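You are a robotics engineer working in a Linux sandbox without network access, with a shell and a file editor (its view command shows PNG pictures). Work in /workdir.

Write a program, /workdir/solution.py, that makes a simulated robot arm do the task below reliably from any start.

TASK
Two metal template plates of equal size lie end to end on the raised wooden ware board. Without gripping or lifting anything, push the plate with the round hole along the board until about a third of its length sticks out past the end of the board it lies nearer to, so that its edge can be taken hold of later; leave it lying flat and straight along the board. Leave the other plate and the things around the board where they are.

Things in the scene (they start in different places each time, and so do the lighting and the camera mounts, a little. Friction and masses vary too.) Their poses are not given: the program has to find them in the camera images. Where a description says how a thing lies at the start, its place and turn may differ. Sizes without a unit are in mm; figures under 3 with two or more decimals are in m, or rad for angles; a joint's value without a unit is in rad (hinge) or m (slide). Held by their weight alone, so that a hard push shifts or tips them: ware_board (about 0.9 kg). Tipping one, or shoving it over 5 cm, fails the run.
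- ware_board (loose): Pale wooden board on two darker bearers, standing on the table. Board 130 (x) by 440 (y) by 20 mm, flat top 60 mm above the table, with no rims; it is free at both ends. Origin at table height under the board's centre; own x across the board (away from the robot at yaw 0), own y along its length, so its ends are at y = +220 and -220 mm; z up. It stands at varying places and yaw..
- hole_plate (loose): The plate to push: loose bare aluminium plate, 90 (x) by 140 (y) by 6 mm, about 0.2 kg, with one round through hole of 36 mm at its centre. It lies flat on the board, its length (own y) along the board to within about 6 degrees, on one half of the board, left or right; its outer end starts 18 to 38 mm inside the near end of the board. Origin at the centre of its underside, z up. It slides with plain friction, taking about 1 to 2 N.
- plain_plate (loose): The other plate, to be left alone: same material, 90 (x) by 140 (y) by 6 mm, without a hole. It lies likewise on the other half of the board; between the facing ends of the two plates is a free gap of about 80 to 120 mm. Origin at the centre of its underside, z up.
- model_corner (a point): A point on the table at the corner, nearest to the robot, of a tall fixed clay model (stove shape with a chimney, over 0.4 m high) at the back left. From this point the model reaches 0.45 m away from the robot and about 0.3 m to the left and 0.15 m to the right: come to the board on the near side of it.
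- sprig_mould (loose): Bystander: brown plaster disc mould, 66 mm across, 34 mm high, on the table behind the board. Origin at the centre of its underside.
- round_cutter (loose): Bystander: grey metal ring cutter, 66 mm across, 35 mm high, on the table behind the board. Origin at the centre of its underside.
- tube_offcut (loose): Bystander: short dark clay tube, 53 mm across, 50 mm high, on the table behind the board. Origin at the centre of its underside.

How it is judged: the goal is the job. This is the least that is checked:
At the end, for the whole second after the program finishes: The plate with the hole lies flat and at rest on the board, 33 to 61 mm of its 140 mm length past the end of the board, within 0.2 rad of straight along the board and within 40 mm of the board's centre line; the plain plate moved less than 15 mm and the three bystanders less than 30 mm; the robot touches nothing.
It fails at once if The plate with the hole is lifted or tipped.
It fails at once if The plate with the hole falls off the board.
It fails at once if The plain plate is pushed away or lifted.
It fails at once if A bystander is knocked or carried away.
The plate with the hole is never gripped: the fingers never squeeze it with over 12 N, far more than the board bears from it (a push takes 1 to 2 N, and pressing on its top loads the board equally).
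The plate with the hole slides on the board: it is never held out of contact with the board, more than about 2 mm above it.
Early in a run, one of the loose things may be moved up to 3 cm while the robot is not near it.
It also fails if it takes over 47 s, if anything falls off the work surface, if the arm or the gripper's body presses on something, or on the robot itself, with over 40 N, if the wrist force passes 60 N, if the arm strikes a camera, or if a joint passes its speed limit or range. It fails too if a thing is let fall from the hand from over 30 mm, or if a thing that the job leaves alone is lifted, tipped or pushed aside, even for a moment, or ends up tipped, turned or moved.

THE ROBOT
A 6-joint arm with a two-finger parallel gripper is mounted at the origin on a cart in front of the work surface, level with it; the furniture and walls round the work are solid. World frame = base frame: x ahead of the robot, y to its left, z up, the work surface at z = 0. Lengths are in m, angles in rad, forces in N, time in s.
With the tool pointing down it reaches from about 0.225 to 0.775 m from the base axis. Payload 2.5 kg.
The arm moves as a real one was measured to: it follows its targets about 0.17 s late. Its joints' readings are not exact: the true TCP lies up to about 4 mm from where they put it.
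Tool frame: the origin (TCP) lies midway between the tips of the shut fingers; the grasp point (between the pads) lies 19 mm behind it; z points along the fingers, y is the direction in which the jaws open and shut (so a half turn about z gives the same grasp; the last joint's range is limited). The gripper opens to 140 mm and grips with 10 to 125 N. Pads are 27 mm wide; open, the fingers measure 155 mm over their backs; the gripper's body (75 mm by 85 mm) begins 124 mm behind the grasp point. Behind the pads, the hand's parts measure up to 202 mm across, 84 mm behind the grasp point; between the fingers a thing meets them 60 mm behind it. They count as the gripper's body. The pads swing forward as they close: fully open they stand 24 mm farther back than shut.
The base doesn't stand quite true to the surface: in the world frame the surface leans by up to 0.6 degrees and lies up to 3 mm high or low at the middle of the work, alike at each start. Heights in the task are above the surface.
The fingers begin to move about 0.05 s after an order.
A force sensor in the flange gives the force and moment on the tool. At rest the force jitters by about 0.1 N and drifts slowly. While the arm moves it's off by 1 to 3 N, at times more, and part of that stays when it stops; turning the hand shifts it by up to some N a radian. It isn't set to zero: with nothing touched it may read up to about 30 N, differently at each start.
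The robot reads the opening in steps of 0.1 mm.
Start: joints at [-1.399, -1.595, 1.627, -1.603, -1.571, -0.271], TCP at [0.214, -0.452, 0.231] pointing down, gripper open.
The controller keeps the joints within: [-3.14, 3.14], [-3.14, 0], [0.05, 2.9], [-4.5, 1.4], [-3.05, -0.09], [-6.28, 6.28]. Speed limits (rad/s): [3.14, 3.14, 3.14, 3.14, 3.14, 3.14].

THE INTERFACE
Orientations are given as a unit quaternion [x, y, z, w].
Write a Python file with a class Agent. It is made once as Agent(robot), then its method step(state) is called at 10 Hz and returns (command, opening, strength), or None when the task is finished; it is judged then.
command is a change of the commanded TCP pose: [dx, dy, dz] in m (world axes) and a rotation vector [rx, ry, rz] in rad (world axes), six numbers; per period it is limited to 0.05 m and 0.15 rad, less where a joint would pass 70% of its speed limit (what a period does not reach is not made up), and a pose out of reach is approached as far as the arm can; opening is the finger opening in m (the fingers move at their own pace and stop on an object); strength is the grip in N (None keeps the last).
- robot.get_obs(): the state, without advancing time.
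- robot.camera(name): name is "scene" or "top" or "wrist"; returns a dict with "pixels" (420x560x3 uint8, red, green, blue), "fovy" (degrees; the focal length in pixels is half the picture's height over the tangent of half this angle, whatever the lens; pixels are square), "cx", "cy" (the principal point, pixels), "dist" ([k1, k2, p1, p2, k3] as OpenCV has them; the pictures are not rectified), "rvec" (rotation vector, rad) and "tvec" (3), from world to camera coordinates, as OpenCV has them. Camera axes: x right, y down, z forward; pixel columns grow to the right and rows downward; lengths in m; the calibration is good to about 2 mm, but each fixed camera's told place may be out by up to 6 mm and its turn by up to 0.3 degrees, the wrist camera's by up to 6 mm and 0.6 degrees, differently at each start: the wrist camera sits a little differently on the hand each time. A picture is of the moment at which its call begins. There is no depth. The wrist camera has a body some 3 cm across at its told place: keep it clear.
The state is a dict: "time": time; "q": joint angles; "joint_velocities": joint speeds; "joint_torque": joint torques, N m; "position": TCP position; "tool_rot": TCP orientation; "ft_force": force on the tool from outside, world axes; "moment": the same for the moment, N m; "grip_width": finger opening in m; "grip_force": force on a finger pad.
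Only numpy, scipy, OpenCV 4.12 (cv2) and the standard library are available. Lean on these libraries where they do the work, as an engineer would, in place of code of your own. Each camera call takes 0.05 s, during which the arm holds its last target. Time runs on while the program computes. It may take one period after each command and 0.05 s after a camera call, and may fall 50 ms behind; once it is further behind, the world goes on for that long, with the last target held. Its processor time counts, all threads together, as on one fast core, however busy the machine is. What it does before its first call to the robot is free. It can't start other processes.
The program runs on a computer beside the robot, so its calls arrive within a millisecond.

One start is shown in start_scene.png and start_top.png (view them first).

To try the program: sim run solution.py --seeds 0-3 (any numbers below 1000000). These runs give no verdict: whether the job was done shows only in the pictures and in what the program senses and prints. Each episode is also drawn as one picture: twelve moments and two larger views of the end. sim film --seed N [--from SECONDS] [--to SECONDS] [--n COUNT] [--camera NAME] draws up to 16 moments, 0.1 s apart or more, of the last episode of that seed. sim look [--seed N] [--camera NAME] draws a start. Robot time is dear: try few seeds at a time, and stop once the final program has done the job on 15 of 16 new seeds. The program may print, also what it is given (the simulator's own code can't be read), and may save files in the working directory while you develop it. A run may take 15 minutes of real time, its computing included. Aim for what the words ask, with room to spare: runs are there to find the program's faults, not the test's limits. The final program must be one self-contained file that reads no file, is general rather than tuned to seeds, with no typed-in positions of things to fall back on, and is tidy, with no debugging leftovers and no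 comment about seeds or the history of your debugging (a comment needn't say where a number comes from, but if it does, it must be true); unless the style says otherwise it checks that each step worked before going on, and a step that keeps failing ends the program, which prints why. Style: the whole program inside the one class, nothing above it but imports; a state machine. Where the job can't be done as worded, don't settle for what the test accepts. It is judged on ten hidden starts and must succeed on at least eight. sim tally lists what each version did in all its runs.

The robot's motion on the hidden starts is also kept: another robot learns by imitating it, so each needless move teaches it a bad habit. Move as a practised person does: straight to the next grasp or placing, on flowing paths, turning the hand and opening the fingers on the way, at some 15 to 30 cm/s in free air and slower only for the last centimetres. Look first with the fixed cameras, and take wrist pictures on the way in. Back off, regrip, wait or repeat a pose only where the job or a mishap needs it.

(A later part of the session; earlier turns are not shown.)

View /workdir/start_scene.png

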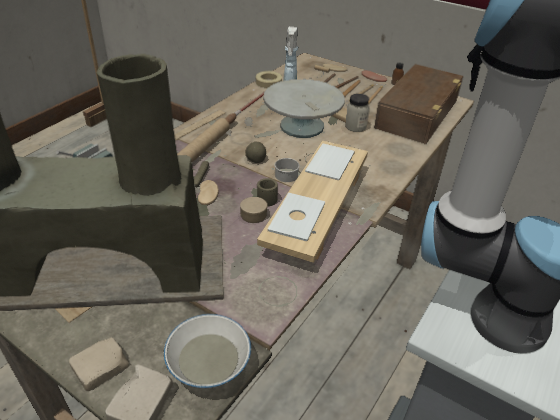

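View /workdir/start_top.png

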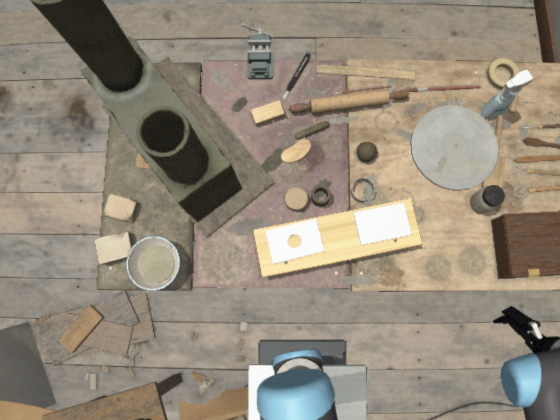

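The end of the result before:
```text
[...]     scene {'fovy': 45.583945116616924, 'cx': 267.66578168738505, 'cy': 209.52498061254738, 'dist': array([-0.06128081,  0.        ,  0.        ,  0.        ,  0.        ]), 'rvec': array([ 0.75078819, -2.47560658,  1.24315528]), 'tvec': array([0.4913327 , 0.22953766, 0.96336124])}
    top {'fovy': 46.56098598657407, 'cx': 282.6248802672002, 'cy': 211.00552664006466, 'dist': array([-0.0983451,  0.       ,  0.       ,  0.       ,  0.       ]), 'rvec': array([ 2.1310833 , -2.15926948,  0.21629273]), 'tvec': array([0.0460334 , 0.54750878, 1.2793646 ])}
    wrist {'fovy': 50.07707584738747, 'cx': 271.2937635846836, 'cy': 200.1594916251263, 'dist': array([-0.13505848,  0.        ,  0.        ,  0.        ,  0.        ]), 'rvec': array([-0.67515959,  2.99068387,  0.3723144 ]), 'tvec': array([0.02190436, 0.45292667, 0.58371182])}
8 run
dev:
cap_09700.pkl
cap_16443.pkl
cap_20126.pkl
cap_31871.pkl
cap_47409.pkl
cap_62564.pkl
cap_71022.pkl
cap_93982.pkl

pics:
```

```bash
cd /workdir; cat > dev/v.py <<'E'
import pickle,glob,cv2,numpy as np
from scipy.spatial.transform import Rotation as R
keys=['09700','93982','71022','16443','31871','62564','47409','20126']
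D=[pickle.load(open(f'dev/cap_{k}.pkl','rb')) for k in keys]
def K(c):
    f=210/np.tan(np.radians(c['fovy'])/2); return np.array([[f,0,c['cx']],[0,f,c['cy']],[0,0,1]])
def rect(c,z=.063,s=.0015):
    xs=np.arange(.75,.25,-s); ys=np.arange(.35,-.45,-s)
    X,Y=np.meshgrid(xs,ys,indexing='ij')
    P=np.stack([X,Y,0*X+z],-1).reshape(-1,3)
    uv=cv2.projectPoints(P,c['rvec'],c['tvec'],K(c),c['dist'])[0].reshape(*X.shape,2).astype('f4')
    return cv2.remap(c['pixels'],uv,None,cv2.INTER_CUBIC)
for n in('top','scene'):
    im=[rect(d[n]) for d in D]+[rect(D[0][n])*0]
    cv2.imwrite(f'dev/{n}.png',np.vstack([np.hstack(im[i:i+3]) for i in(0,3,6)])[...,::-1])
cv2.imwrite('dev/w.png',D[0]['wrist']['pixels'][...,::-1])
for n in('top','scene','wrist'):
    c=D[0][n];Rm=R.from_rotvec(c['rvec']).as_matrix();p=-Rm.T@c['tvec'];print(n,p)
st=D[0]['st'];T=R.from_quat(st['tool_rot']).as_matrix()
print(T,T.T@(p-st['position']),T.T@Rm.T)
E
python3 dev/v.py
```

View /workdir/dev/top.png

View /workdir/dev/scene.png

View /workdir/dev/w.png

```text
top [0.32112305 0.08134116 1.35997604]
scene [0.05919002 0.79297164 0.76512282]
wrist [ 0.26925559 -0.51650695  0.45502239]
[[ 4.28478620e-01 -9.03551920e-01 -2.99244622e-06]
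 [-9.03551920e-01 -4.28478620e-01 -4.24619089e-06]
 [ 2.55445470e-06  4.52323254e-06 -1.00000000e+00]] [ 0.08205322 -0.02197263 -0.22382342] [[ 1.10038319e-03 -9.69544549e-01 -2.44912547e-01]
 [ 9.99998605e-01  1.37472929e-03 -9.49235304e-04]
 [ 1.25701437e-03 -2.44911161e-01  9.69544709e-01]]
```

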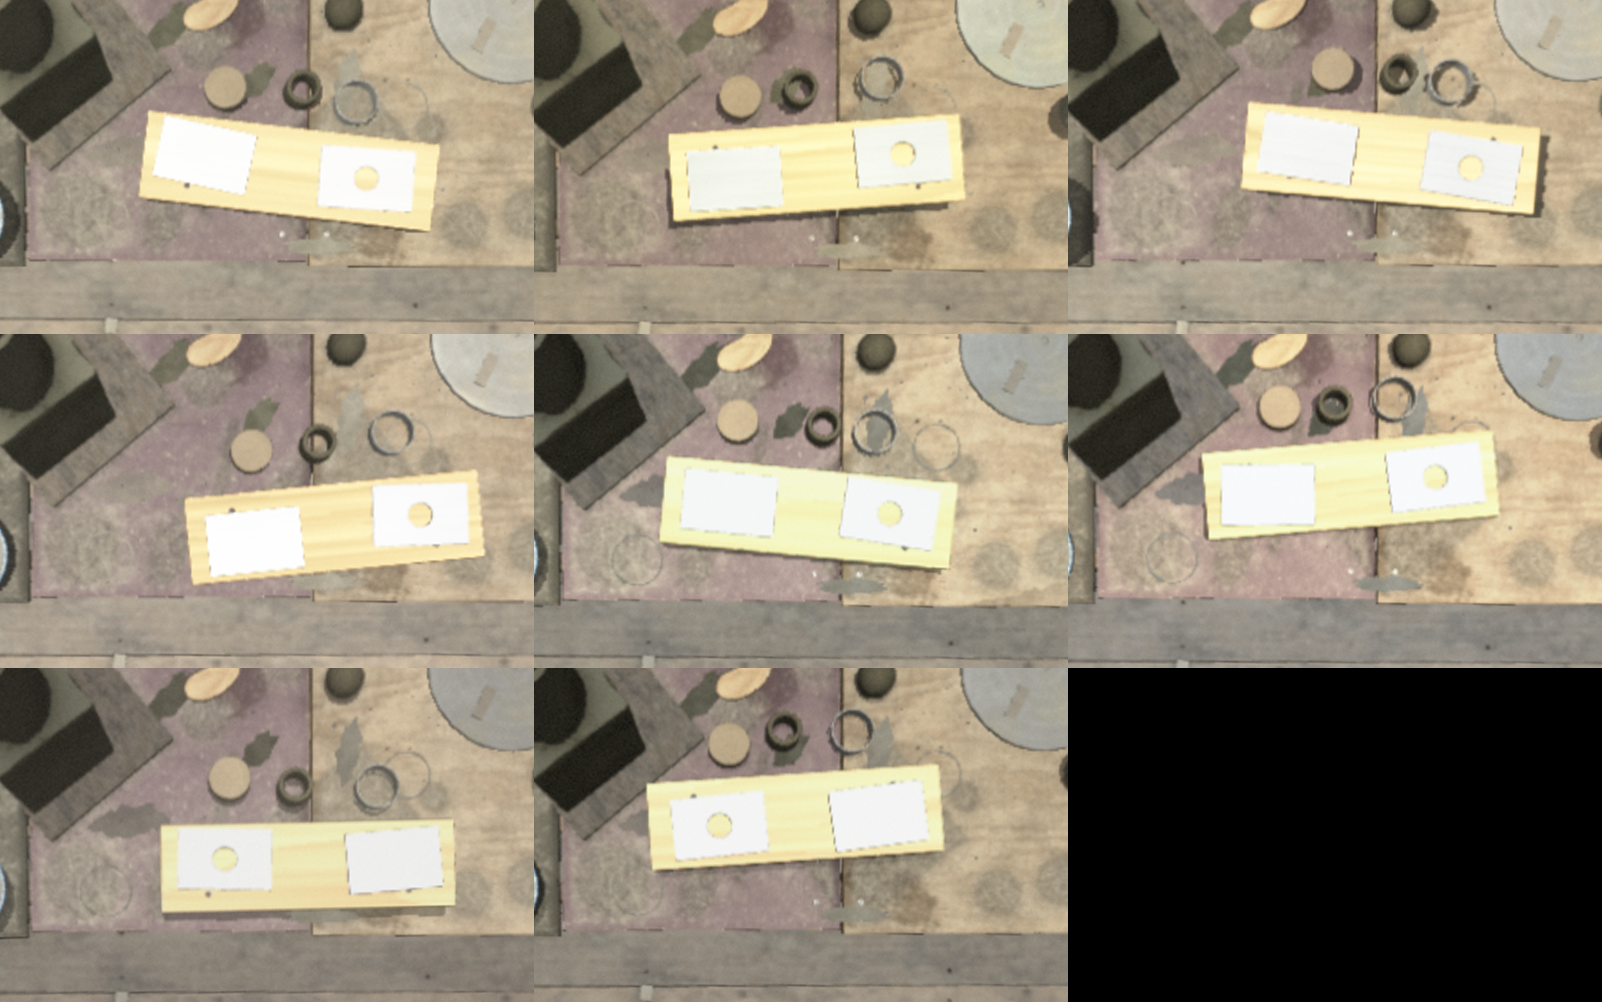

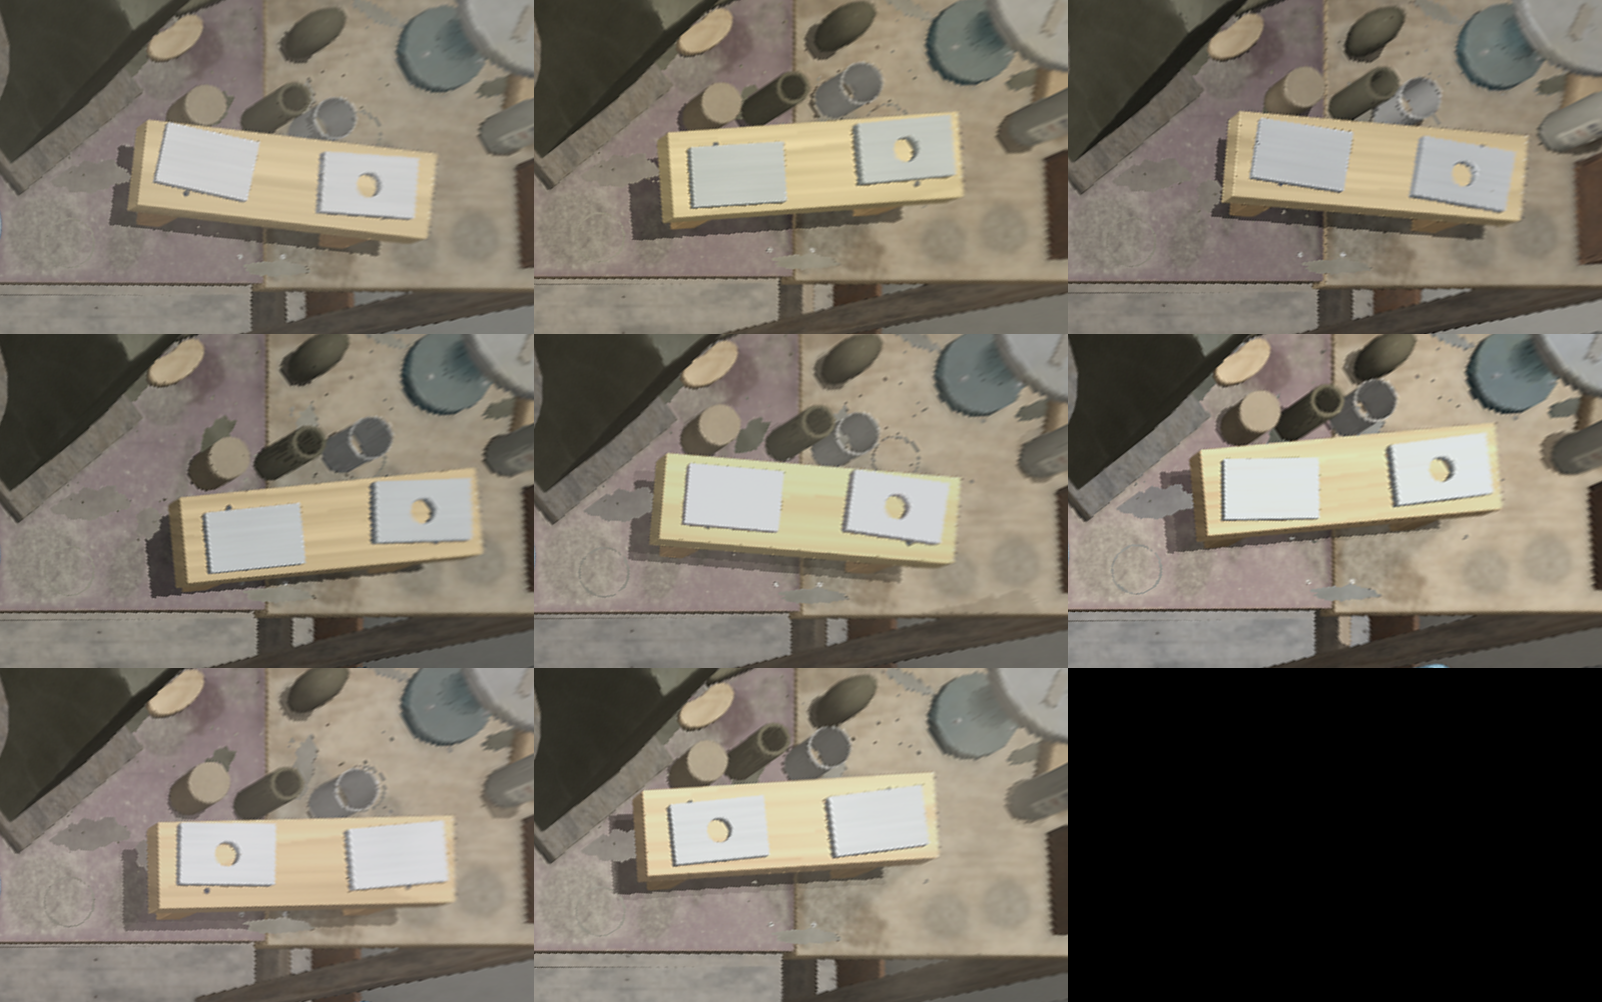

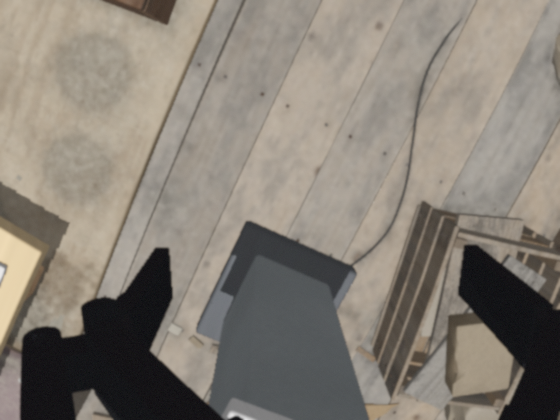

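```bash
cd /workdir; cat > dev/v2.py <<'E'
exec(open('dev/v.py').read().split("for n in('top','scene'):")[0])
pts=[((200,150),(285,170),(450,110)),((200,180),(285,165),(460,130)),((230,150),(320,160),(480,100)),((250,205),(340,190),(460,110)),((190,170),(275,175),(440,150)),((200,160),(285,150),(450,130)),((390,190),(310,200),(470,140)),((350,145),(265,150),(440,130))]
for d,p in zip(D,pts):
  for n in('top','scene'):
    im=cv2.blur(rect(d[n]),(7,7)); print(n,[im[y,x].tolist() for x,y in p],end='  ')
  print()
ims=[]
for d in D:
    w=d['wrist']['pixels']; ims.append(np.hstack([w[225:325,120:200],w[225:325,440:520]]))
cv2.imwrite('dev/f.png',cv2.resize(np.vstack([np.hstack(ims[:4]),np.hstack(ims[4:])]),None,fx=2.5,fy=2.5,interpolation=cv2.INTER_NEAREST)[...,::-1])
c=D[0]['wrist'];st=D[0]['st'];T=R.from_quat(st['tool_rot'])
P=st['position']+T.apply([[.0135,.07,-.024],[.0135,-.07,-.024],[-.0135,.07,-.024],[-.0135,-.07,-.024]])
print(cv2.projectPoints(P,c['rvec'],c['tvec'],K(c),c['dist'])[0].reshape(-1,2))
for d in D:
    m=d['wrist']['pixels'].max(2)<35
    o=[]
    for a,b in((140,200),(440,500)):
        ys,xs=np.nonzero(m[220:290,a:b]); t=ys.min(); o+= [t+220,(xs[ys<t+8].max() if a<200 else xs[ys<t+8].min())+a]
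    print(o)
E
python3 dev/v2.py
```

View /workdir/dev/f.png

```text
top [[253, 253, 252], [252, 241, 191], [192, 175, 145]]  scene [[203, 204, 203], [218, 199, 162], [157, 147, 129]]  
top [[244, 245, 236], [253, 247, 190], [191, 170, 137]]  scene [[195, 198, 189], [222, 204, 157], [148, 134, 111]]  
top [[247, 247, 245], [254, 246, 196], [205, 184, 152]]  scene [[186, 188, 189], [206, 187, 148], [143, 131, 113]]  
top [[253, 254, 253], [250, 234, 180], [195, 176, 148]]  scene [[189, 192, 192], [204, 185, 146], [157, 147, 127]]  
top [[245, 247, 247], [245, 243, 186], [202, 184, 153]]  scene [[210, 213, 214], [210, 197, 153], [170, 156, 135]]  
top [[248, 250, 251], [247, 242, 186], [213, 189, 154]]  scene [[223, 228, 225], [223, 211, 168], [188, 172, 146]]  
top [[239, 238, 237], [238, 231, 182], [198, 179, 152]]  scene [[213, 214, 215], [215, 192, 158], [170, 156, 136]]  
top [[243, 244, 243], [243, 238, 186], [154, 142, 121]]  scene [[217, 219, 219], [228, 217, 178], [178, 166, 145]]  
[[462.86247014 236.8583483 ]
 [169.94175949 237.14148553]
 [456.39633913 288.23242773]
 [173.37432526 289.40144429]]
[np.int64(249), np.int64(168), np.int64(246), np.int64(464)]
Traceback (most recent call last):
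  File "/workdir/dev/v2.py", line 18, in <module>
    ys,xs=np.nonzero(m[220:290,a:b]); t=ys.min(); o+= [t+220,(xs[ys<t+8].max() if a<200 else xs[ys<t+8].min())+a]
                                        ~~~~~~^^
ValueError: zero-size array to reduction operation minimum which has no identity
```

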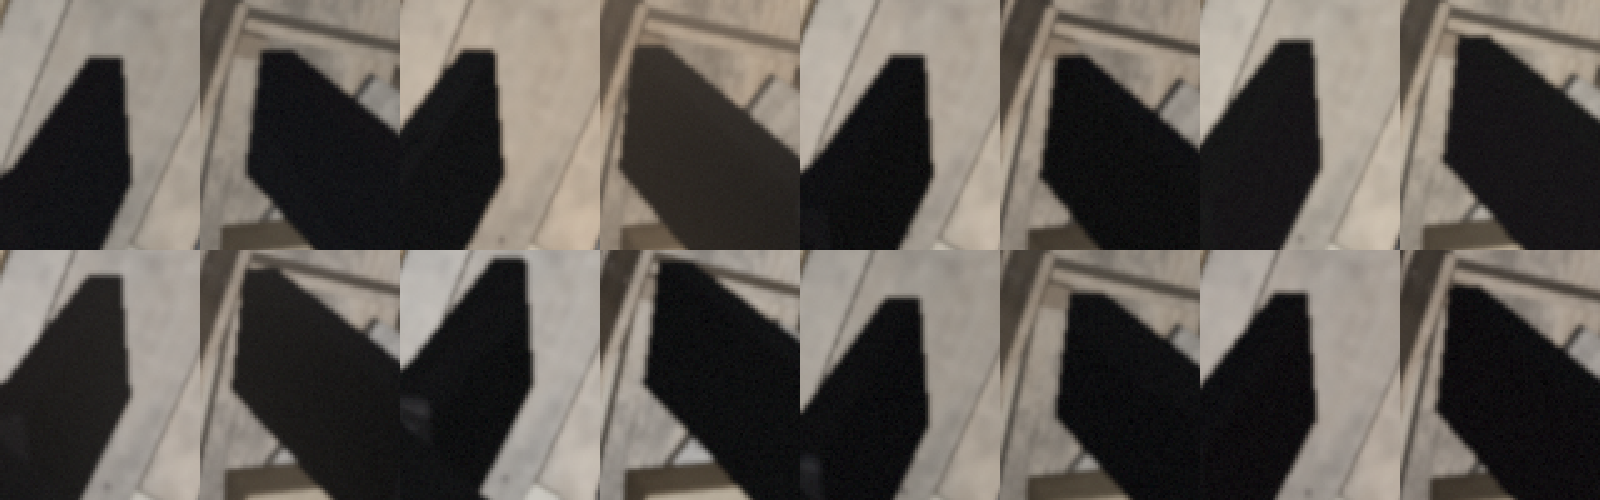

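```bash
cd /workdir; cat > probe.py <<'E'
import numpy as np, pickle, cv2
from scipy.spatial.transform import Rotation as R
class Agent:
    def __init__(s, robot):
        s.r=robot; s.g=None; s.log=[]; s.pics=[]
    def snap(s,tag,names=("wrist","scene","top")):
        st=s.r.get_obs()
        s.pics.append((tag,st,{n:s.r.camera(n) for n in names}))
    def detect(s,c):
        f=210/np.tan(np.radians(c['fovy'])/2); K=np.array([[f,0,c['cx']],[0,f,c['cy']],[0,0,1]])
        Rm=cv2.Rodrigues(c['rvec'])[0]; r=.002
        H=np.c_[Rm[:,0]*r,Rm[:,1]*r,Rm@[.2,-.5,.064]+c['tvec']]
        m=cv2.initUndistortRectifyMap(K,c['dist'],np.linalg.inv(H),np.eye(3),(300,500),cv2.CV_32FC1)
        im=cv2.remap(c['pixels'],*m,cv2.INTER_LINEAR).astype('f4')
        v=im[...,:2].mean(2); sat=1-im[...,2]/(v+1); top=np.percentile(v,99)
        out=[]
        for k in cv2.findContours(((sat<.11)&(v>.8*top)).astype('u1'),cv2.RETR_EXTERNAL,cv2.CHAIN_APPROX_SIMPLE)[0]:
            (x,y),wh,a=cv2.minAreaRect(k)
            if abs(min(wh)*r-.09)<.012 and abs(max(wh)*r-.14)<.012: out.append((sat[int(y),int(x)],np.array([.2+x*r,-.5+y*r])))
        out.sort(key=lambda o:-o[0])
        ks=cv2.findContours((v>.9*top).astype('u1'),cv2.RETR_EXTERNAL,cv2.CHAIN_APPROX_SIMPLE)[0]
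        b=cv2.boxPoints(cv2.minAreaRect(max(ks,key=cv2.contourArea)))*r+[.2,-.5]
        e=max([b[1]-b[0],b[2]-b[1]],key=np.linalg.norm); print('board',b.mean(0),np.linalg.norm(e),out)
        e=e/np.linalg.norm(e)*np.sign(e@(out[0][1]-out[1][1]))
        return out[0][1],out[1][1],b.mean(0),e
    def run(s):
        st=s.st; s.snap('start'); c=s.pics[0][2]['top']; s.key=int(c['pixels'].sum())%100000
        h,p,b,e=s.detect(c)
        cmd=st['position'].copy(); T=R.from_quat(st['tool_rot']).as_matrix(); yaw=np.arctan2(T[1,0],T[0,0])
        x=e*(-np.sign(e[1])); y1=np.arctan2(x[1],x[0]); y0=yaw
        g=np.r_[h-e*.11,.074]; P0=cmd.copy(); P1=np.r_[g[:2],.2]
        N=26
        for i in range(1,N+1):
            u=i/N; u=u*u*(3-2*u); t=(1-u)**2*P0+2*u*(1-u)*P1+u*u*g; ny=y0+(y1-y0)*min(1,u*1.3)
            d=np.r_[t-cmd,0,0,ny-yaw]; cmd=t; yaw=ny
            if i in(9,12,15,18): s.snap('a%d'%i,('wrist',))
            if i==21: s.snap('a21')
            yield d
        for i in range(3): yield np.zeros(6)
        f0=s.st['ft_force'][2]
        for i in range(45):
            if s.st['ft_force'][2]-f0>3: break
            cmd[2]-=.0007; yield np.array([0,0,-.0007,0,0,0])
        zc=s.st['position'][2]; print('touch',zc,cmd[2])
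        yield np.zeros(6)
        dz=zc+.0025-cmd[2]; yield np.array([0,0,dz,0,0,0])
        for i in range(3): yield np.zeros(6)
        s.snap('down')
        L=(b-h)@e+.22+.047-.07+.04-.0135
        n=int(L/.005)
        for i in range(n):
            if i in (n//2,n-3): s.snap('p%d'%i)
            yield np.r_[e*L/n,0,0,0,0]
        for i in range(4): yield np.zeros(6)
        s.snap('pushed')
        yield np.r_[-e*.006,0.001,0,0,0]
        for i in range(5): yield np.r_[-e*.004,0.015,0,0,0]
        for i in range(4): yield np.zeros(6)
        s.snap('end')
    def step(s, st):
        s.st=st
        if s.g is None: s.g=s.run()
        d=next(s.g,None); s.log.append((st,d))
        if d is None:
            pickle.dump((s.log,s.pics),open('/workdir/dev/probe_%05d.pkl'%s.key,'wb')); print(s.key); return None
        return d,.06,20
E
sim run probe.py --seeds 0; sim run probe.py --seeds 7; ls dev pics
```

```text
seed 0: ran (11.65 s)
  peaks (forces smoothed over 0.04 s; joint_speed as a share of its limit): {'wrist_N': 20.74, 'joint_speed': 0.35}
  printed:
    board [ 0.49429628 -0.08343901] 0.4389624128040268 [(np.float32(0.22983873), array([ 0.48271573, -0.19897971])), (np.float32(0.005893886), array([0.51769412, 0.04362354]))]
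    touch 0.059919318232955335 0.0585999999999999
    7573
seed 0 drawn, picture: /workdir/pics/film_9_0.png
1 run
seed 7: ran (11.65 s)
  peaks (forces smoothed over 0.04 s; joint_speed as a share of its limit): {'wrist_N': 15.75, 'joint_speed': 0.35}
  printed:
    board [ 0.52716417 -0.04124418] 0.43796636196293104 [(np.float32(0.2215321), array([0.51428491, 0.07229315])), (np.float32(0.006134987), array([ 0.52907437, -0.16690338]))]
    touch 0.05984562425193034 0.0585999999999999
    21553
seed 7 drawn, picture: /workdir/pics/film_10_7.png
1 run
dev:
cap_09700.pkl
cap_16443.pkl
cap_20126.pkl
cap_31871.pkl
cap_47409.pkl
cap_62564.pkl
cap_71022.pkl
cap_93982.pkl
f.png
probe_07573.pkl
probe_21553.pkl
scene.png
top.png
v.py
v2.py
w.png

pics:
film_10_7.png
film_9_0.png
```

```bash
cd /workdir; cat > dev/v3.py <<'E'
import pickle,cv2,numpy as np
np.set_printoptions(precision=4,suppress=True,linewidth=160)
for k in('07573','21553'):
    log,pics=pickle.load(open(f'dev/probe_{k}.pkl','rb'))
    ims=[]
    for tag,st,c in pics[1:]:
        for n in c:
            im=c[n]['pixels'][...,::-1].copy(); cv2.putText(im,f"{tag} {n} z={st['position'][2]:.3f}",(5,20),0,.6,(0,0,255),2)
            if n=='wrist' or tag in('down','pushed','end'): ims.append((n,im))
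    ims=[i for n,i in sorted(ims,key=lambda a:a[0]!='wrist')]
    ims+=[ims[0]*0]*(-len(ims)%4)
    cv2.imwrite(f'dev/p{k}.png',cv2.resize(np.vstack([np.hstack(ims[i:i+4]) for i in range(0,len(ims),4)]),None,fx=.85,fy=.85,interpolation=cv2.INTER_AREA))
    if k=='07573':
      cmd=log[0][0]['position'].copy()
      for st,d in log:
        print('%.2f'%st['time'],cmd,st['position'],(st['ft_force']-log[0][0]['ft_force']).round(1),round(st['grip_width'],4))
        if d is not None: cmd=cmd+d[:3]
E
python3 dev/v3.py
```

View /workdir/dev/p07573.png

View /workdir/dev/p21553.png

```text
0.00 [ 0.2142 -0.4518  0.2312] [ 0.2142 -0.4518  0.2312] [0. 0. 0.] 0.14
0.25 [ 0.2167 -0.4487  0.2309] [ 0.2145 -0.4515  0.2312] [-0.4 -0.7 -0.4] 0.1301
0.35 [ 0.2236 -0.4397  0.2301] [ 0.2162 -0.4493  0.2309] [-0.9 -0.3  0.2] 0.1052
0.45 [ 0.2346 -0.4256  0.2288] [ 0.2211 -0.443   0.2303] [-0.8 -1.2  0.1] 0.0802
0.55 [ 0.249  -0.4071  0.2268] [ 0.23   -0.4319  0.2293] [-1.1 -0.8 -1.1] 0.0604
0.65 [ 0.2661 -0.3851  0.2243] [ 0.2424 -0.4162  0.2277] [-1.   0.3  0.5] 0.06
0.75 [ 0.2852 -0.3605  0.221 ] [ 0.258  -0.3966  0.2255] [-1.8 -1.3  0.9] 0.06
0.85 [ 0.3057 -0.3341  0.217 ] [ 0.2759 -0.374   0.2227] [ 0.3 -1.8  0.2] 0.06
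0.95 [ 0.327  -0.3068  0.2123] [ 0.2956 -0.3491  0.2191] [-0.7 -1.6 -0.5] 0.06
1.10 [ 0.3484 -0.2793  0.2067] [ 0.3217 -0.3151  0.2136] [-0.1 -0.9 -0.4] 0.06
1.20 [ 0.3694 -0.2523  0.2003] [ 0.3391 -0.293   0.2092] [ 1.3  0.2 -0.7] 0.06
1.30 [ 0.3895 -0.2264  0.1931] [ 0.3588 -0.2679  0.2036] [-0.7 -0.7 -0.1] 0.06
1.45 [ 0.4082 -0.2023  0.185 ] [ 0.3841 -0.2348  0.195 ] [ 0.5 -1.9  0. ] 0.06
1.55 [ 0.4254 -0.1803  0.1763] [ 0.3997 -0.2149  0.1888] [ 0.9 -0.2  0.1] 0.06
1.65 [ 0.4406 -0.1606  0.1669] [ 0.4162 -0.1936  0.1809] [2.1 0.6 0.3] 0.06
1.80 [ 0.4539 -0.1436  0.1571] [ 0.4362 -0.1673  0.1695] [ 1.1 -1.  -0.1] 0.06
1.90 [ 0.4651 -0.1292  0.1468] [ 0.4475 -0.1528  0.1618] [ 2.3 -1.3  0.1] 0.06
2.00 [ 0.4742 -0.1174  0.1364] [ 0.4587 -0.1383  0.1524] [ 1.8 -1.1 -0. ] 0.06
2.15 [ 0.4814 -0.1082  0.1261] [ 0.4712 -0.1216  0.1394] [ 1.6 -0.4 -0.5] 0.06
2.25 [ 0.4868 -0.1013  0.1159] [ 0.4777 -0.1134  0.131 ] [ 2.1 -1.2  0.7] 0.06
2.35 [ 0.4906 -0.0964  0.1063] [ 0.4835 -0.1059  0.1216] [ 2.7 -1.7 -0.6] 0.06
2.60 [ 0.4931 -0.0931  0.0975] [ 0.4903 -0.0968  0.1067] [ 2.3 -1.7  0.6] 0.06
2.70 [ 0.4946 -0.0912  0.0897] [ 0.4921 -0.0947  0.1011] [ 2.2 -0.9 -0.4] 0.06
2.80 [ 0.4954 -0.0902  0.0832] [ 0.4937 -0.0926  0.094 ] [ 3.  -1.4 -0.4] 0.06
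2.90 [ 0.4957 -0.0899  0.0782] [ 0.4947 -0.0911  0.0872] [ 3.2 -1.5  0.1] 0.06
3.00 [ 0.4957 -0.0898  0.0751] [ 0.4953 -0.0903  0.0816] [ 2.4 -1.9 -0.2] 0.06
3.10 [ 0.4957 -0.0898  0.074 ] [ 0.4956 -0.0899  0.0775] [ 3.2 -0.5 -0.2] 0.06
3.20 [ 0.4957 -0.0898  0.074 ] [ 0.4956 -0.0898  0.0753] [ 2.4 -1.7 -0.1] 0.06
3.30 [ 0.4957 -0.0898  0.074 ] [ 0.4957 -0.0898  0.0744] [ 2.6 -1.4  0.1] 0.06
3.40 [ 0.4957 -0.0898  0.074 ] [ 0.4957 -0.0898  0.0741] [ 2.4 -1.4  0.4] 0.06
3.50 [ 0.4957 -0.0898  0.0733] [ 0.4957 -0.0898  0.074 ] [ 2.4 -1.1  0.4] 0.06
3.60 [ 0.4957 -0.0898  0.0726] [ 0.4957 -0.0898  0.0736] [ 1.9 -1.2  0. ] 0.06
3.70 [ 0.4957 -0.0898  0.0719] [ 0.4957 -0.0898  0.073 ] [ 2.2 -1.2  0. ] 0.06
3.80 [ 0.4957 -0.0898  0.0712] [ 0.4957 -0.0898  0.0723] [ 2.3 -1.4 -0.1] 0.06
3.90 [ 0.4957 -0.0898  0.0705] [ 0.4957 -0.0898  0.0716] [ 2.4 -1.8 -0.3] 0.06
4.00 [ 0.4957 -0.0898  0.0698] [ 0.4957 -0.0898  0.0709] [ 1.6 -0.8 -0. ] 0.06
4.10 [ 0.4957 -0.0898  0.0691] [ 0.4957 -0.0898  0.0702] [ 2.1 -1.2  0.2] 0.06
4.20 [ 0.4957 -0.0898  0.0684] [ 0.4957 -0.0898  0.0695] [ 2.3 -0.8  0.4] 0.06
4.30 [ 0.4957 -0.0898  0.0677] [ 0.4957 -0.0898  0.0688] [ 2.7 -1.   0.1] 0.06
4.40 [ 0.4957 -0.0898  0.067 ] [ 0.4957 -0.0898  0.0681] [ 1.9 -1.  -0.1] 0.06
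4.50 [ 0.4957 -0.0898  0.0663] [ 0.4957 -0.0898  0.0674] [ 2.7 -1.2  0.1] 0.06
4.60 [ 0.4957 -0.0898  0.0656] [ 0.4957 -0.0898  0.0667] [ 2.6 -1.   0. ] 0.06
4.70 [ 0.4957 -0.0898  0.0649] [ 0.4957 -0.0898  0.066 ] [ 2.  -0.9  0.3] 0.06
4.80 [ 0.4957 -0.0898  0.0642] [ 0.4957 -0.0898  0.0653] [ 2.3 -1.1 -0.2] 0.06
4.90 [ 0.4957 -0.0898  0.0635] [ 0.4957 -0.0898  0.0646] [ 2.4 -1.1 -0.2] 0.06
5.00 [ 0.4957 -0.0898  0.0628] [ 0.4957 -0.0898  0.0639] [ 2.  -1.2 -0. ] 0.06
5.10 [ 0.4957 -0.0898  0.0621] [ 0.4957 -0.0898  0.0632] [ 2.  -1.3 -0.2] 0.06
5.20 [ 0.4957 -0.0898  0.0614] [ 0.4957 -0.0898  0.0625] [ 1.7 -1.6 -0.1] 0.06
5.30 [ 0.4957 -0.0898  0.0607] [ 0.4957 -0.0898  0.0618] [ 2.4 -1.2 -0.1] 0.06
5.40 [ 0.4957 -0.0898  0.06  ] [ 0.4957 -0.0898  0.0611] [ 2.  -0.9 -0.3] 0.06
5.50 [ 0.4957 -0.0898  0.0593] [ 0.4957 -0.0898  0.0604] [ 2.  -1.5 -0.3] 0.06
5.60 [ 0.4957 -0.0898  0.0586] [ 0.4959 -0.0898  0.0599] [-1.4 -0.3  8.9] 0.06
5.70 [ 0.4957 -0.0898  0.0586] [ 0.496  -0.0898  0.0598] [-5.8  2.  18.7] 0.06
5.80 [ 0.4957 -0.0898  0.0624] [ 0.4959 -0.0898  0.0599] [-2.9  0.6  9.6] 0.06
5.90 [ 0.4957 -0.0898  0.0624] [ 0.4958 -0.0897  0.0609] [ 2.4 -1.7  0.1] 0.06
6.00 [ 0.4957 -0.0898  0.0624] [ 0.4958 -0.0898  0.0619] [ 3.1 -1.2  0. ] 0.06
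6.10 [ 0.4957 -0.0898  0.0624] [ 0.4958 -0.0898  0.0623] [ 2.5 -0.7 -0.3] 0.06
6.35 [ 0.4951 -0.0948  0.0624] [ 0.4957 -0.0902  0.0624] [ 2.7 -0.5 -0.2] 0.06
6.45 [ 0.4945 -0.0999  0.0624] [ 0.4954 -0.093   0.0624] [ 2.4 -0.4 -0.3] 0.06
6.55 [ 0.4939 -0.105   0.0624] [ 0.4949 -0.0973  0.0624] [ 1.8 -1.2 -0.4] 0.06
6.65 [ 0.4933 -0.1101  0.0624] [ 0.4943 -0.1022  0.0624] [ 2.8 -0.7 -0.6] 0.06
6.75 [ 0.4927 -0.1151  0.0624] [ 0.4937 -0.1072  0.0624] [ 2.5 -0.4  0.1] 0.06
6.85 [ 0.4921 -0.1202  0.0624] [ 0.4931 -0.1122  0.0624] [ 3.6  0.2 -0. ] 0.06
6.95 [ 0.4915 -0.1253  0.0624] [ 0.4925 -0.1172  0.0624] [ 2.2 -0.1  0.7] 0.06
7.05 [ 0.4909 -0.1304  0.0624] [ 0.4919 -0.1223  0.0624] [ 2.3 -0.6  0.5] 0.06
7.15 [ 0.4903 -0.1355  0.0624] [ 0.4913 -0.1274  0.0624] [2.4 0.3 1. ] 0.06
7.25 [ 0.4897 -0.1405  0.0624] [ 0.4907 -0.1325  0.0625] [ 2.7  0.2 -0.6] 0.06
7.50 [ 0.4891 -0.1456  0.0624] [ 0.4898 -0.1403  0.0625] [3.1 0.3 1. ] 0.06
7.60 [ 0.4885 -0.1507  0.0624] [ 0.4894 -0.1435  0.0625] [3.1 0.7 0.6] 0.06
7.70 [ 0.4879 -0.1558  0.0624] [ 0.4889 -0.148   0.0625] [2.7 0.7 0.4] 0.06
7.80 [ 0.4873 -0.1609  0.0624] [ 0.4883 -0.1529  0.0625] [3.1 1.  0.8] 0.06
7.90 [ 0.4867 -0.1659  0.0624] [ 0.4877 -0.1579  0.0625] [2.7 1.  1.2] 0.06
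8.00 [ 0.4861 -0.171   0.0624] [ 0.4871 -0.1629  0.0625] [2.2 0.3 1.2] 0.06
8.10 [ 0.4854 -0.1761  0.0624] [ 0.4865 -0.168   0.0625] [3.2 1.1 1.3] 0.06
8.20 [ 0.4848 -0.1812  0.0624] [ 0.4859 -0.1731  0.0625] [2.4 0.2 1.2] 0.06
8.45 [ 0.4842 -0.1862  0.0624] [ 0.4849 -0.1809  0.0625] [2.3 0.8 1.6] 0.06
8.55 [ 0.4836 -0.1913  0.0624] [ 0.4846 -0.1841  0.0625] [2.4 0.7 0.7] 0.06
8.65 [ 0.483  -0.1964  0.0624] [ 0.484  -0.1886  0.0625] [ 2.5 -0.7  0.5] 0.06
8.75 [ 0.483  -0.1964  0.0624] [ 0.4835 -0.1931  0.0625] [3.  0.  0.4] 0.06
8.85 [ 0.483  -0.1964  0.0624] [ 0.4832 -0.1953  0.0625] [2.6 0.4 0.6] 0.06
8.95 [ 0.483  -0.1964  0.0624] [ 0.4831 -0.196   0.0625] [2.  0.3 1. ] 0.06
9.05 [ 0.483  -0.1964  0.0624] [ 0.4831 -0.1962  0.0625] [ 2.3 -0.2  0.7] 0.06
9.30 [ 0.4837 -0.1904  0.0634] [ 0.4831 -0.1958  0.0625] [ 2.3 -1.7 -0.4] 0.06
9.40 [ 0.4842 -0.1865  0.0784] [ 0.4833 -0.1926  0.0641] [ 2.  -1.7 -1.6] 0.06
9.50 [ 0.4847 -0.1825  0.0934] [ 0.4838 -0.1887  0.0727] [ 2.2 -1.1 -1.7] 0.06
9.60 [ 0.4852 -0.1785  0.1084] [ 0.4845 -0.1849  0.0856] [ 3.3 -2.2  0.3] 0.06
9.70 [ 0.4856 -0.1746  0.1234] [ 0.4851 -0.1809  0.1   ] [ 2.7 -1.4 -1. ] 0.06
9.80 [ 0.4861 -0.1706  0.1384] [ 0.4856 -0.177   0.1149] [ 2.7 -0.9 -0.4] 0.06
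9.90 [ 0.4861 -0.1706  0.1384] [ 0.4862 -0.1734  0.1287] [ 1.7 -0.6  0.7] 0.06
10.00 [ 0.4861 -0.1706  0.1384] [ 0.4863 -0.1716  0.1354] [ 2.2 -1.4 -0.5] 0.06
10.10 [ 0.4861 -0.1706  0.1384] [ 0.4862 -0.1709  0.1375] [ 2.4 -1.  -0.1] 0.06
10.20 [ 0.4861 -0.1706  0.1384] [ 0.4861 -0.1707  0.1382] [ 2.5 -1.1 -0.6] 0.06
```

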